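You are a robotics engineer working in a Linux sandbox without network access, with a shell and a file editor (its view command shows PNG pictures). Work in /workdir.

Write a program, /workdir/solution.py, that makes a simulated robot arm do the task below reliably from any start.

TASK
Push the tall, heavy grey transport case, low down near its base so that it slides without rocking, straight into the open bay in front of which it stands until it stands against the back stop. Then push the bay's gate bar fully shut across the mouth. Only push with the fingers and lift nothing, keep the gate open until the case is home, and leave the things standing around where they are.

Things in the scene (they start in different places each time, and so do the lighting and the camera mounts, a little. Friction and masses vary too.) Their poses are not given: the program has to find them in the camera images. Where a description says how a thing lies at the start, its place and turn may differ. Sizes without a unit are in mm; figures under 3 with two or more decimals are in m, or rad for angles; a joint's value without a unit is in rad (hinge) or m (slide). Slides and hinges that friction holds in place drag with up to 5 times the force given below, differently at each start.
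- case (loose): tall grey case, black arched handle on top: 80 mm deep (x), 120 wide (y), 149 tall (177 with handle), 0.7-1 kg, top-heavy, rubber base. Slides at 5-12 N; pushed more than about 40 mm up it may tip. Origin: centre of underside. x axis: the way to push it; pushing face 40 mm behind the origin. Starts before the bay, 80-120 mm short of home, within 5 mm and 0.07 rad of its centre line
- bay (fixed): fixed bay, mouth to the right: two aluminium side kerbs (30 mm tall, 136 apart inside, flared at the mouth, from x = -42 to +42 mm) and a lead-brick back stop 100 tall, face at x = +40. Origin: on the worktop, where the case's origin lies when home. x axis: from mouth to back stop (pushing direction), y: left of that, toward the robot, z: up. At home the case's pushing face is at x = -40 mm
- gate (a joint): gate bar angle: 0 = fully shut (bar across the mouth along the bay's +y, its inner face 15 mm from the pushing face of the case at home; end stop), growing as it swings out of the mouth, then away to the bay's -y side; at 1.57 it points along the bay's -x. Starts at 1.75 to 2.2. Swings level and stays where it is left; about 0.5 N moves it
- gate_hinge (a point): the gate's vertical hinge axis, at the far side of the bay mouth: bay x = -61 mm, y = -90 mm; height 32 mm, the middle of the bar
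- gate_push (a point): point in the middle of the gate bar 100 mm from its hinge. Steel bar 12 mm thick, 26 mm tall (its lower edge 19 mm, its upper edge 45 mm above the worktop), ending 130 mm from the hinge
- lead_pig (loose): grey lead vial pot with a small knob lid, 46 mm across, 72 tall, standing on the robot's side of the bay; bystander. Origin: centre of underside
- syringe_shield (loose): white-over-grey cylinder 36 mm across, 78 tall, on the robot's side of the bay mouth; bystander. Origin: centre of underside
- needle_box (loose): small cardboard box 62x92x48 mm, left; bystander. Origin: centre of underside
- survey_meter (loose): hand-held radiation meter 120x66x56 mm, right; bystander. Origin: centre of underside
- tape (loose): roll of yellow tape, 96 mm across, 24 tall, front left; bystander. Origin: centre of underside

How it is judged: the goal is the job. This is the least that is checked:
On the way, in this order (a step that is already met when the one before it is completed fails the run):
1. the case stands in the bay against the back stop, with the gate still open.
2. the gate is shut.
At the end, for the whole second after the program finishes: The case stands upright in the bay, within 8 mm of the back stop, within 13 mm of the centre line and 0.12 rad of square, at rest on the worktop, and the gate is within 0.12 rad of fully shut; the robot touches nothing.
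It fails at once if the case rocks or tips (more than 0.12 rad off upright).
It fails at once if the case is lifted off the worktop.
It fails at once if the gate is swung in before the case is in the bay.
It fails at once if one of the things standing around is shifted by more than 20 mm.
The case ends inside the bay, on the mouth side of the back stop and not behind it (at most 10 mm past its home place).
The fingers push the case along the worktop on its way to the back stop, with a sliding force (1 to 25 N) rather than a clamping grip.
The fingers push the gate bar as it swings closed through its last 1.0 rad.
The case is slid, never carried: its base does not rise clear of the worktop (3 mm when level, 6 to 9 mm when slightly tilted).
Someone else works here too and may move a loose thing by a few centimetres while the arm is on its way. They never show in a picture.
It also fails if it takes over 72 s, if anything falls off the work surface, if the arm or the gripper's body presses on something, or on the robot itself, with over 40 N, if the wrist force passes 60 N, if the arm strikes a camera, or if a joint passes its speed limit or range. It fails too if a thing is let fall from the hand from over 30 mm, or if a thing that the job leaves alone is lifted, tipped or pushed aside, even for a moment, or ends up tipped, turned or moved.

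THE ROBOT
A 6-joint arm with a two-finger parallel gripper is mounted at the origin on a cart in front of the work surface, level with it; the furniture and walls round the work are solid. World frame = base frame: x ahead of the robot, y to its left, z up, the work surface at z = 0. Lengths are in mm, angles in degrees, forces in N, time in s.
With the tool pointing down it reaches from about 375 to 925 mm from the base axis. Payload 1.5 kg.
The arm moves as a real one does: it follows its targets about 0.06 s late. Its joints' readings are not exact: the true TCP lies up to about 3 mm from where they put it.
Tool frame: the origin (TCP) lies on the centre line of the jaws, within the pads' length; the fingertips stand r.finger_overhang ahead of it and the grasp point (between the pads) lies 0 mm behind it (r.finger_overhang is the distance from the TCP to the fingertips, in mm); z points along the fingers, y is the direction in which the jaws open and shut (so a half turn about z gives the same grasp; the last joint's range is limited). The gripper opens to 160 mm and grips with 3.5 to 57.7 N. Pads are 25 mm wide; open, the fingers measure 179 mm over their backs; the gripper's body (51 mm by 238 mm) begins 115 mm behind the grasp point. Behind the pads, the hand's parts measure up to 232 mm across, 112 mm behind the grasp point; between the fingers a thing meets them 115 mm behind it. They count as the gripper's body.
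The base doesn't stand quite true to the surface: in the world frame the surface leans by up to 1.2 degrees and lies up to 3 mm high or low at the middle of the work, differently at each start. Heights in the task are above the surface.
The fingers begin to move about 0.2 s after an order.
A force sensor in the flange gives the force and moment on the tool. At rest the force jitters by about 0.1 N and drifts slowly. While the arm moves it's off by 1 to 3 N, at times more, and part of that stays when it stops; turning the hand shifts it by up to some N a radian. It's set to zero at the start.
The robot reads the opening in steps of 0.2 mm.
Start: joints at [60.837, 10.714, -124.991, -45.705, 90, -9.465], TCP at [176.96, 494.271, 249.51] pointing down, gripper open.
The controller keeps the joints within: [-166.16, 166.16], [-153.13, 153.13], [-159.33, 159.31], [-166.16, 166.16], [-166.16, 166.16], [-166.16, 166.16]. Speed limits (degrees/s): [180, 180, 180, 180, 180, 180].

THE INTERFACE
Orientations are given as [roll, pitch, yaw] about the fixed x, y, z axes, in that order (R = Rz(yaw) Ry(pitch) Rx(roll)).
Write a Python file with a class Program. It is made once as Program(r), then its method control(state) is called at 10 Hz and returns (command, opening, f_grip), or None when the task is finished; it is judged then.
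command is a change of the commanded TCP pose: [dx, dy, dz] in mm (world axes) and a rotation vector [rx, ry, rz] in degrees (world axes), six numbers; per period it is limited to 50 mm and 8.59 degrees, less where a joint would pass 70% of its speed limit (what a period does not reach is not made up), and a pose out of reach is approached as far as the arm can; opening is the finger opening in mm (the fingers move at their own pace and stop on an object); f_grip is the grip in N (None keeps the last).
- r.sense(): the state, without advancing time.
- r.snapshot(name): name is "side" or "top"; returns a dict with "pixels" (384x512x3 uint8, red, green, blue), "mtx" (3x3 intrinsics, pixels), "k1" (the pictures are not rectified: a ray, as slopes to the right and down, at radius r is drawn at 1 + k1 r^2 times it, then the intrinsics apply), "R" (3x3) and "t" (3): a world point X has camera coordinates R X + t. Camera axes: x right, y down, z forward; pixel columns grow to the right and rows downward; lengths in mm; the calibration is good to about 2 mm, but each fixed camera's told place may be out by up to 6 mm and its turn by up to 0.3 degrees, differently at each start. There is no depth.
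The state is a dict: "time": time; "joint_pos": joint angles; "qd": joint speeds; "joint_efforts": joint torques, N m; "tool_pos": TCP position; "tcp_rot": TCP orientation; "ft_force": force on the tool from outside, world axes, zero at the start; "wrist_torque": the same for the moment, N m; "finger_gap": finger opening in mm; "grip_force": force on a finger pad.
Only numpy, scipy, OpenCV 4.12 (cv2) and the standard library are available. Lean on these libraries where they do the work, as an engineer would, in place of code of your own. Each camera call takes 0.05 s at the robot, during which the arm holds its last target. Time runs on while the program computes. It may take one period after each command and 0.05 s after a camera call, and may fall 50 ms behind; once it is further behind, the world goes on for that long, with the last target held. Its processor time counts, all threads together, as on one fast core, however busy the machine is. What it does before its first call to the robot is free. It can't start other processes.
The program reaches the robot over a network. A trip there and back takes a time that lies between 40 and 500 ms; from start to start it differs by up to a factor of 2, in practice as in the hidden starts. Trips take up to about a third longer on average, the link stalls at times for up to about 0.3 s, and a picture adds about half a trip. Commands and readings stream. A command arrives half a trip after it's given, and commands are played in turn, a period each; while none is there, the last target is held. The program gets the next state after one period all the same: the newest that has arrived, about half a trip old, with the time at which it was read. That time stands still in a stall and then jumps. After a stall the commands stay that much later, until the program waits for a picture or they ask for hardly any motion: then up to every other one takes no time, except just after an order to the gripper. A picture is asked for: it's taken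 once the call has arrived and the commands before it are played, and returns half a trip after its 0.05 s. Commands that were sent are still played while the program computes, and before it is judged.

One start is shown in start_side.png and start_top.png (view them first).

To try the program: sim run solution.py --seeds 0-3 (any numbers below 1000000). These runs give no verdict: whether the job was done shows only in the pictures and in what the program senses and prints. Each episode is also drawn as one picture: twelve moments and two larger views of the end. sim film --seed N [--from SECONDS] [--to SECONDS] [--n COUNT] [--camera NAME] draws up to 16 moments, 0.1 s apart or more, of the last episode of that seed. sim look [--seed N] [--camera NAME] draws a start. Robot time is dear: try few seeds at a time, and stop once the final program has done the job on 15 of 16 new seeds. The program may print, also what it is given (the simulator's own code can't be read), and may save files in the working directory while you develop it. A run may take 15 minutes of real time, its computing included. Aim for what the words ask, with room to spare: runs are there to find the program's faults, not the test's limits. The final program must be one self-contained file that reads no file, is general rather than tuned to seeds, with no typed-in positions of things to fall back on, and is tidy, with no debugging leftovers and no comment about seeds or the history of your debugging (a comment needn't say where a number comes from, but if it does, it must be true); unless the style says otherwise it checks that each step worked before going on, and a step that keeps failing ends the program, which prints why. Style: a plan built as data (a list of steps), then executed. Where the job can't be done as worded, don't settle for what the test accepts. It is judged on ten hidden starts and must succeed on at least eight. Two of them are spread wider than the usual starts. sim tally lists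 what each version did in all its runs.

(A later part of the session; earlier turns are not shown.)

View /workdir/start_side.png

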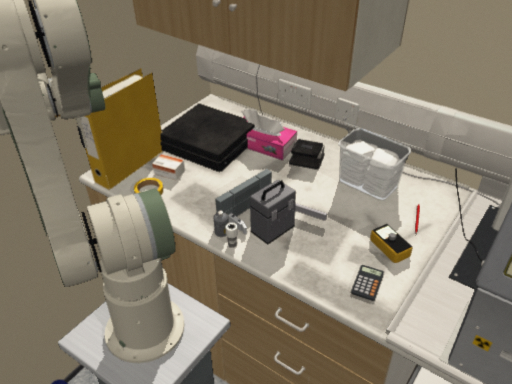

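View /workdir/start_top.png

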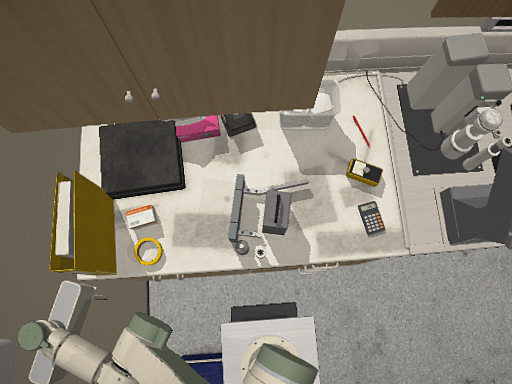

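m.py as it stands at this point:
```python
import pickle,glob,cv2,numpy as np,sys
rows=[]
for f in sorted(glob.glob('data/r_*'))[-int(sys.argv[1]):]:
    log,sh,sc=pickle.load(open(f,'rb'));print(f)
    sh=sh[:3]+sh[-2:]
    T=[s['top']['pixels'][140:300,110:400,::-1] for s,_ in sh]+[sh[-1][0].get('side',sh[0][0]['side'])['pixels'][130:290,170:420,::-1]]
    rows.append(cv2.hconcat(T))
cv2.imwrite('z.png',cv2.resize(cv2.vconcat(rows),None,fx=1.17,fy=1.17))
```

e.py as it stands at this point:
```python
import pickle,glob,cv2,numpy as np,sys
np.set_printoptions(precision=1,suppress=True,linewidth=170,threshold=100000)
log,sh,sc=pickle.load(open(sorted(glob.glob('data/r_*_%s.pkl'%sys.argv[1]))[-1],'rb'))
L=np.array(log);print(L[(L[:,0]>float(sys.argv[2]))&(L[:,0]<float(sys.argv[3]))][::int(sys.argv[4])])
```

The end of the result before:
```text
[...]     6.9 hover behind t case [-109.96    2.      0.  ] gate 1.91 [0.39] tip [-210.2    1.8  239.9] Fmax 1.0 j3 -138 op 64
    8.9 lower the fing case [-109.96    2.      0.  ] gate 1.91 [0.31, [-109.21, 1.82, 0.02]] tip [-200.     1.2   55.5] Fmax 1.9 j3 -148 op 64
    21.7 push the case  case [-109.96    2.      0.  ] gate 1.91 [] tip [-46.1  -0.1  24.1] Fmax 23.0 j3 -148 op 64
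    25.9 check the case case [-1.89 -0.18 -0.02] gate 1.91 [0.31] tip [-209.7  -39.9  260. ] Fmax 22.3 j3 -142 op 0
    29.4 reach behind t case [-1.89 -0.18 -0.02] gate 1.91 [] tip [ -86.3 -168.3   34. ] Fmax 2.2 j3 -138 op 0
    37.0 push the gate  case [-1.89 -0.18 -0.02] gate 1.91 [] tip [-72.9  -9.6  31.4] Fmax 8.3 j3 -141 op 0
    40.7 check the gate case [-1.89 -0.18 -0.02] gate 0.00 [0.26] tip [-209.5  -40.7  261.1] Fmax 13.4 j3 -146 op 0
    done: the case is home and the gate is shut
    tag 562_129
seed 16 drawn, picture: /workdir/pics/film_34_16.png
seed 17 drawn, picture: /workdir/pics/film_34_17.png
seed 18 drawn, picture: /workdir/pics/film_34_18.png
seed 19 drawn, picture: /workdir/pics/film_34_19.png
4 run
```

```bash
cd /workdir; python3 m.py 4; python3 e.py 584_25 7 24 3;python3 e.py 529_129 10 20.5 2; sim film --seed 18 --from 9 --to 36 --n 8 --camera side
```

View /workdir/z.png

View /workdir/pics/film_34_18.png

```text
data/r_1799222589_546_-69.pkl
data/r_1799222595_562_129.pkl
data/r_1799222597_584_25.pkl
data/r_1799222608_529_129.pkl
[[   7.  -192.4   -6.4  247.8 -197.6   -5.8  240.2    0.6    0.3   -1.  -126.4]
 [   7.5 -196.8   -5.8  216.9 -198.1   -6.9  239.7   -0.5    0.     1.5 -126.5]
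 [   7.8 -194.3   -5.8  170.6 -197.3   -6.8  208.8   -0.2    0.1    0.3 -128.9]
 [   8.1 -191.7   -5.7  124.4 -195.4   -2.9  165.5   -0.4   -0.    -5.5 -131.5]
 [   8.4 -189.2   -5.7   78.1 -193.2   -7.4  139.1   -0.6    1.2   -0.3 -132.9]
 [   8.7 -187.9   -5.7   55.  -190.9   -8.6   91.4   -0.    -0.4   -0.7 -133.9]
 [   9.3 -186.7   -5.7   53.8 -188.2   -6.5   55.8    0.     0.     0.  -134.2]
 [  10.1 -175.4   -5.7   43.2 -185.5   -6.2   53.7    0.2    0.1   -0.3 -134.2]
 [  10.4 -160.4   -5.7   29.1 -172.7   -5.    40.4    0.4    1.1   -0.9 -134. ]
 [  10.7 -152.9   -5.7   22.  -158.4   -5.2   27.     0.3    0.2   -0.5 -133.6]
 [  11.2 -152.7   -5.7   22.  -152.9   -5.7   21.9    0.2    0.3   -0.3 -133.3]
 [  11.5 -150.2   -5.7   21.9 -152.8   -5.7   22.    -0.    -0.1   -0.8 -133.3]
 [  11.8 -147.    -5.7   21.9 -150.    -5.8   22.5   -0.1   -0.1   -0.6 -133.3]
 [  12.1 -143.7   -5.7   21.8 -146.5   -5.6   22.    -0.3    0.6   -0.5 -133.2]
 [  12.4 -140.5   -5.7   21.8 -143.2   -5.6   21.8   -0.6    0.6   -0.3 -133.2]
 [  12.7 -137.2   -5.7   21.7 -139.9   -5.6   21.8   -0.6   -0.1   -0.8 -133.1]
 [  13.  -133.9   -5.7   21.7 -137.    -5.6   21.8   -0.9    0.5   -0.6 -133.1]
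 [  13.3 -130.7   -5.7   21.6 -133.7   -5.6   21.7   -0.3    0.4   -0.5 -133. ]
 [  13.6 -128.4   -4.9   21.9 -132.6   -5.8   21.4   -7.2    2.6    4.7 -132.9]
 [  13.9 -124.    -2.3   21.9 -129.4   -5.4   21.7   -3.4    0.2   -0.9 -132.9]
 [  14.2 -119.3    0.    21.7 -124.2   -2.7   22.    -2.9   -1.9   -2.7 -133.3]
 [  14.5 -114.5    0.    21.6 -119.4   -0.2   21.9   -4.8   -0.4   -0.5 -133.6]
 [  14.8 -109.8    0.    21.7 -114.8    0.3   21.7   -5.9   -0.2    2.  -133.5]
 [  15.1 -105.     0.    21.8 -110.1    0.5   21.7   -6.1   -0.2    1.6 -133.4]
 [  15.4 -100.2    0.    21.9 -105.3    0.7   21.7   -5.8   -0.1    1.  -133.3]
 [  15.7  -95.5    0.    22.  -100.5    1.    21.7   -5.6    0.1    0.7 -133.1]
 [  16.   -90.7    0.    22.   -95.6    1.1   21.6   -5.5    0.3    0.  -133. ]
 [  16.3  -86.     0.    22.   -90.8    1.2   21.6   -5.1    0.2    0.  -132.8]
 [  16.6  -81.2    0.    21.9  -85.7    0.9   21.6   -4.5    0.5   -1.2 -132.6]
 [  16.9  -76.4    0.    21.7  -80.8    0.6   21.6   -3.8    0.4   -2.7 -132.4]
 [  17.2  -71.7    0.    21.5  -75.9    0.3   21.6   -3.5    0.4   -3.2 -132.1]
 [  17.5  -66.9    0.    21.2  -71.2   -0.    21.6   -3.9    0.2   -2.1 -131.9]
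 [  17.8  -62.1    0.    21.1  -66.6   -0.2   21.5   -4.2    0.4   -1.2 -131.7]
 [  18.1  -57.4    0.    21.   -61.9   -0.3   21.3   -4.9    0.3   -0.  -131.5]
 [  18.4  -55.     0.    21.1  -57.2   -0.2   21.3   -5.    -0.1    0.5 -131.3]
 [  18.9  -54.8    0.    21.1  -55.    -0.2   21.3   -5.1    0.     0.3 -131.2]
 [  19.2  -53.4    0.    21.1  -55.    -0.2   21.2   -5.7    0.3    1.  -131.2]
 [  19.5  -51.6    0.    21.3  -53.7   -0.1   21.2   -5.4   -0.     0.6 -131.1]
 [  19.8  -49.7    0.    21.2  -51.7    0.1   21.2   -5.    -0.2   -0.3 -131. ]
 [  20.1  -47.8    0.    21.2  -49.5    0.1   21.2   -4.7   -0.3   -0.1 -130.9]
 [  20.4  -45.9    0.    21.2  -47.7    0.2   21.2   -4.9    0.1    0.1 -130.8]
 [  20.7  -44.     0.    21.2  -45.8    0.2   21.2   -5.1   -0.2   -0.  -130.7]
 [  21.   -42.1    0.    21.2  -43.8    0.2   21.2   -5.2    0.2   -0.3 -130.6]
 [  21.3  -40.3    0.    21.1  -41.9    0.2   21.2   -5.1   -0.    -0.6 -130.5]
 [  21.6  -38.4    0.    21.1  -40.1    0.2   21.1   -4.8    0.3   -0.5 -130.4]
 [  21.9  -36.5    0.    21.1  -38.2    0.1   21.1   -5.     0.6   -0.5 -130.3]
 [  22.2  -34.6    0.    21.   -36.4    0.1   21.1   -4.8    0.4   -0.4 -130.2]
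 [  22.5  -32.7    0.    21.2  -36.    -0.2   21.    -9.7    2.9    3.7 -130.1]
 [  22.8  -32.1    0.    21.4  -35.7   -0.5   20.9  -13.2    4.3    6.9 -130.1]
 [  23.4  -42.1    0.    21.4  -35.7   -0.5   20.8  -14.3    4.9    8.2 -130.1]
 [  23.7  -62.1    0.    21.4  -43.     0.1   22.     0.3   -0.7   -0.4 -130.6]
 [  24.   -82.1    0.    21.4  -65.1   -0.2   21.7    0.8   -0.1   -0.1 -131.7]]
[[  10.  -139.3    2.    27.7 -147.     2.2   33.7    0.2   -0.7    0.6 -146.1]
 [  10.2 -138.     2.    26.6 -140.2    2.4   28.2   -0.2    0.     0.4 -145.6]
 [  10.6 -137.7    2.    26.7 -137.9    2.    26.7    0.2   -0.2    0.4 -145.4]
 [  10.8 -136.4    2.    26.7 -137.9    2.1   26.6    0.3    0.     0.4 -145.4]
 [  11.  -134.2    2.    26.7 -137.     2.1   26.7   -0.4   -0.4    0.1 -145.4]
 [  11.2 -132.     2.    26.7 -134.5    1.8   27.1   -0.4    0.1    0.6 -145.2]
 [  11.4 -129.9    2.    26.7 -132.3    2.    26.9   -0.5    0.2    0.3 -145.1]
 [  11.6 -127.7    2.    26.8 -130.3    2.    26.8   -0.3    0.1    0.6 -145. ]
 [  11.8 -125.5    2.    26.8 -128.     2.1   26.8   -0.6   -0.1    0.3 -144.8]
 [  12.  -124.     1.8   26.8 -126.4    2.    26.7   -3.2    0.6    2.3 -144.7]
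 [  12.2 -122.1    0.6   27.3 -126.1    1.9   26.4   -9.5    2.5    8.5 -144.6]
 [  12.4 -118.9    0.    27.9 -125.9    1.6   25.8  -12.8    4.2   10.1 -144.4]
 [  12.6 -115.8    0.    27.9 -121.6    1.    26.1   -4.8    1.1   -0.9 -144. ]
 [  12.8 -112.6    0.    27.8 -117.6    0.7   26.9   -3.9   -0.2   -2.9 -143.8]
 [  13.  -109.4    0.    27.6 -113.7    0.3   27.6   -4.1    0.4   -2.4 -143.5]
 [  13.2 -106.3    0.    27.4 -110.3    0.1   27.6   -3.8   -0.    -2.9 -143.3]
 [  13.4 -103.1    0.    27.3 -108.     0.1   27.6   -3.8    0.    -2.5 -143.1]
 [  13.6 -100.     0.    27.2 -104.     0.1   27.3   -3.9    0.1   -2.3 -142.8]
 [  13.8  -96.8    0.    27.  -100.7    0.1   27.2   -3.9    0.1   -2.9 -142.6]
 [  14.   -93.7    0.    26.8  -97.4    0.1   27.    -3.6   -0.1   -2.6 -142.3]
 [  14.2  -90.5    0.    26.7  -94.4    0.1   26.9   -4.2   -0.3   -2.2 -142.1]
 [  14.4  -87.4    0.    26.6  -91.2   -0.1   26.8   -4.8    0.2   -1.3 -141.8]
 [  14.6  -84.2    0.    26.5  -88.1   -0.3   26.8   -4.7    0.6   -0.9 -141.6]
 [  14.8  -81.     0.    26.5  -84.9   -0.3   26.8   -5.5    0.3   -0.  -141.3]
 [  15.   -77.9    0.    26.5  -82.    -0.4   26.8   -6.3    0.5    1.1 -141. ]
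 [  15.2  -74.7    0.    26.6  -78.7   -0.5   26.9   -6.1   -0.     0.7 -140.8]
 [  15.4  -71.6    0.    26.6  -75.5   -0.4   26.9   -5.8   -0.1    0.4 -140.5]
 [  15.6  -68.4    0.    26.7  -72.5   -0.4   26.9   -5.8   -0.1    0.9 -140.3]
 [  15.8  -65.3    0.    26.7  -69.1   -0.4   27.    -5.6   -0.2    1.1 -140. ]
 [  16.   -62.1    0.    26.8  -66.1   -0.4   27.    -5.8   -0.2    1.2 -139.7]
 [  16.2  -58.9    0.    26.8  -63.    -0.3   27.    -5.2   -0.3    0.7 -139.5]
 [  16.4  -56.2    0.    26.9  -59.7   -0.2   27.    -6.1    0.4    0.9 -139.2]
 [  16.6  -55.     0.    26.9  -56.7   -0.2   27.1   -5.7   -0.4    0.3 -138.9]
 [  16.8  -55.     0.    26.9  -55.2   -0.1   27.1   -5.3   -0.3    0.3 -138.8]
 [  17.2  -54.5    0.    26.9  -55.    -0.2   27.1   -5.5   -0.4    0.5 -138.8]
 [  17.4  -53.4    0.    27.   -55.    -0.2   27.1   -6.5    0.     1.6 -138.7]
 [  17.6  -52.2    0.    27.   -53.8   -0.1   27.1   -5.4    0.3    0.7 -138.7]
 [  17.8  -50.9    0.    27.1  -52.5   -0.    27.1   -5.5   -0.     0.7 -138.5]
 [  18.   -49.7    0.    27.1  -51.3   -0.1   27.1   -5.5   -0.2    0.7 -138.4]
 [  18.2  -48.4    0.    27.1  -50.2   -0.    27.1   -5.9   -0.3    1.2 -138.3]
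 [  18.4  -47.2    0.    27.2  -48.8   -0.    27.2   -5.7   -0.4    0.3 -138.2]
 [  18.6  -45.9    0.    27.2  -47.6    0.    27.2   -5.6   -0.5    0.4 -138.1]
 [  18.8  -44.7    0.    27.2  -46.3    0.    27.2   -5.7   -0.2    0.2 -138. ]
 [  19.   -43.4    0.    27.2  -45.1    0.1   27.2   -5.    -0.1    0.4 -137.9]
 [  19.2  -42.1    0.    27.5  -44.9    0.    27.   -11.1    1.7    6.6 -137.8]
 [  19.4  -42.1    0.    27.5  -44.7   -0.1   26.9  -16.2    3.    12.3 -137.8]
 [  19.8  -46.6    0.    27.5  -44.7   -0.1   26.9  -17.3    3.4   13.8 -137.7]
 [  20.   -57.1    0.    27.5  -44.9   -0.    27.1   -6.6   -0.8    2.2 -137.8]
 [  20.2  -69.1    0.    27.5  -50.9    0.8   27.9    0.4   -0.3    0.8 -138.5]
 [  20.4  -81.1    0.    27.5  -66.     0.2   27.8    1.1    0.1    0.3 -139.8]]
picture: /workdir/pics/part_1_18.png
```

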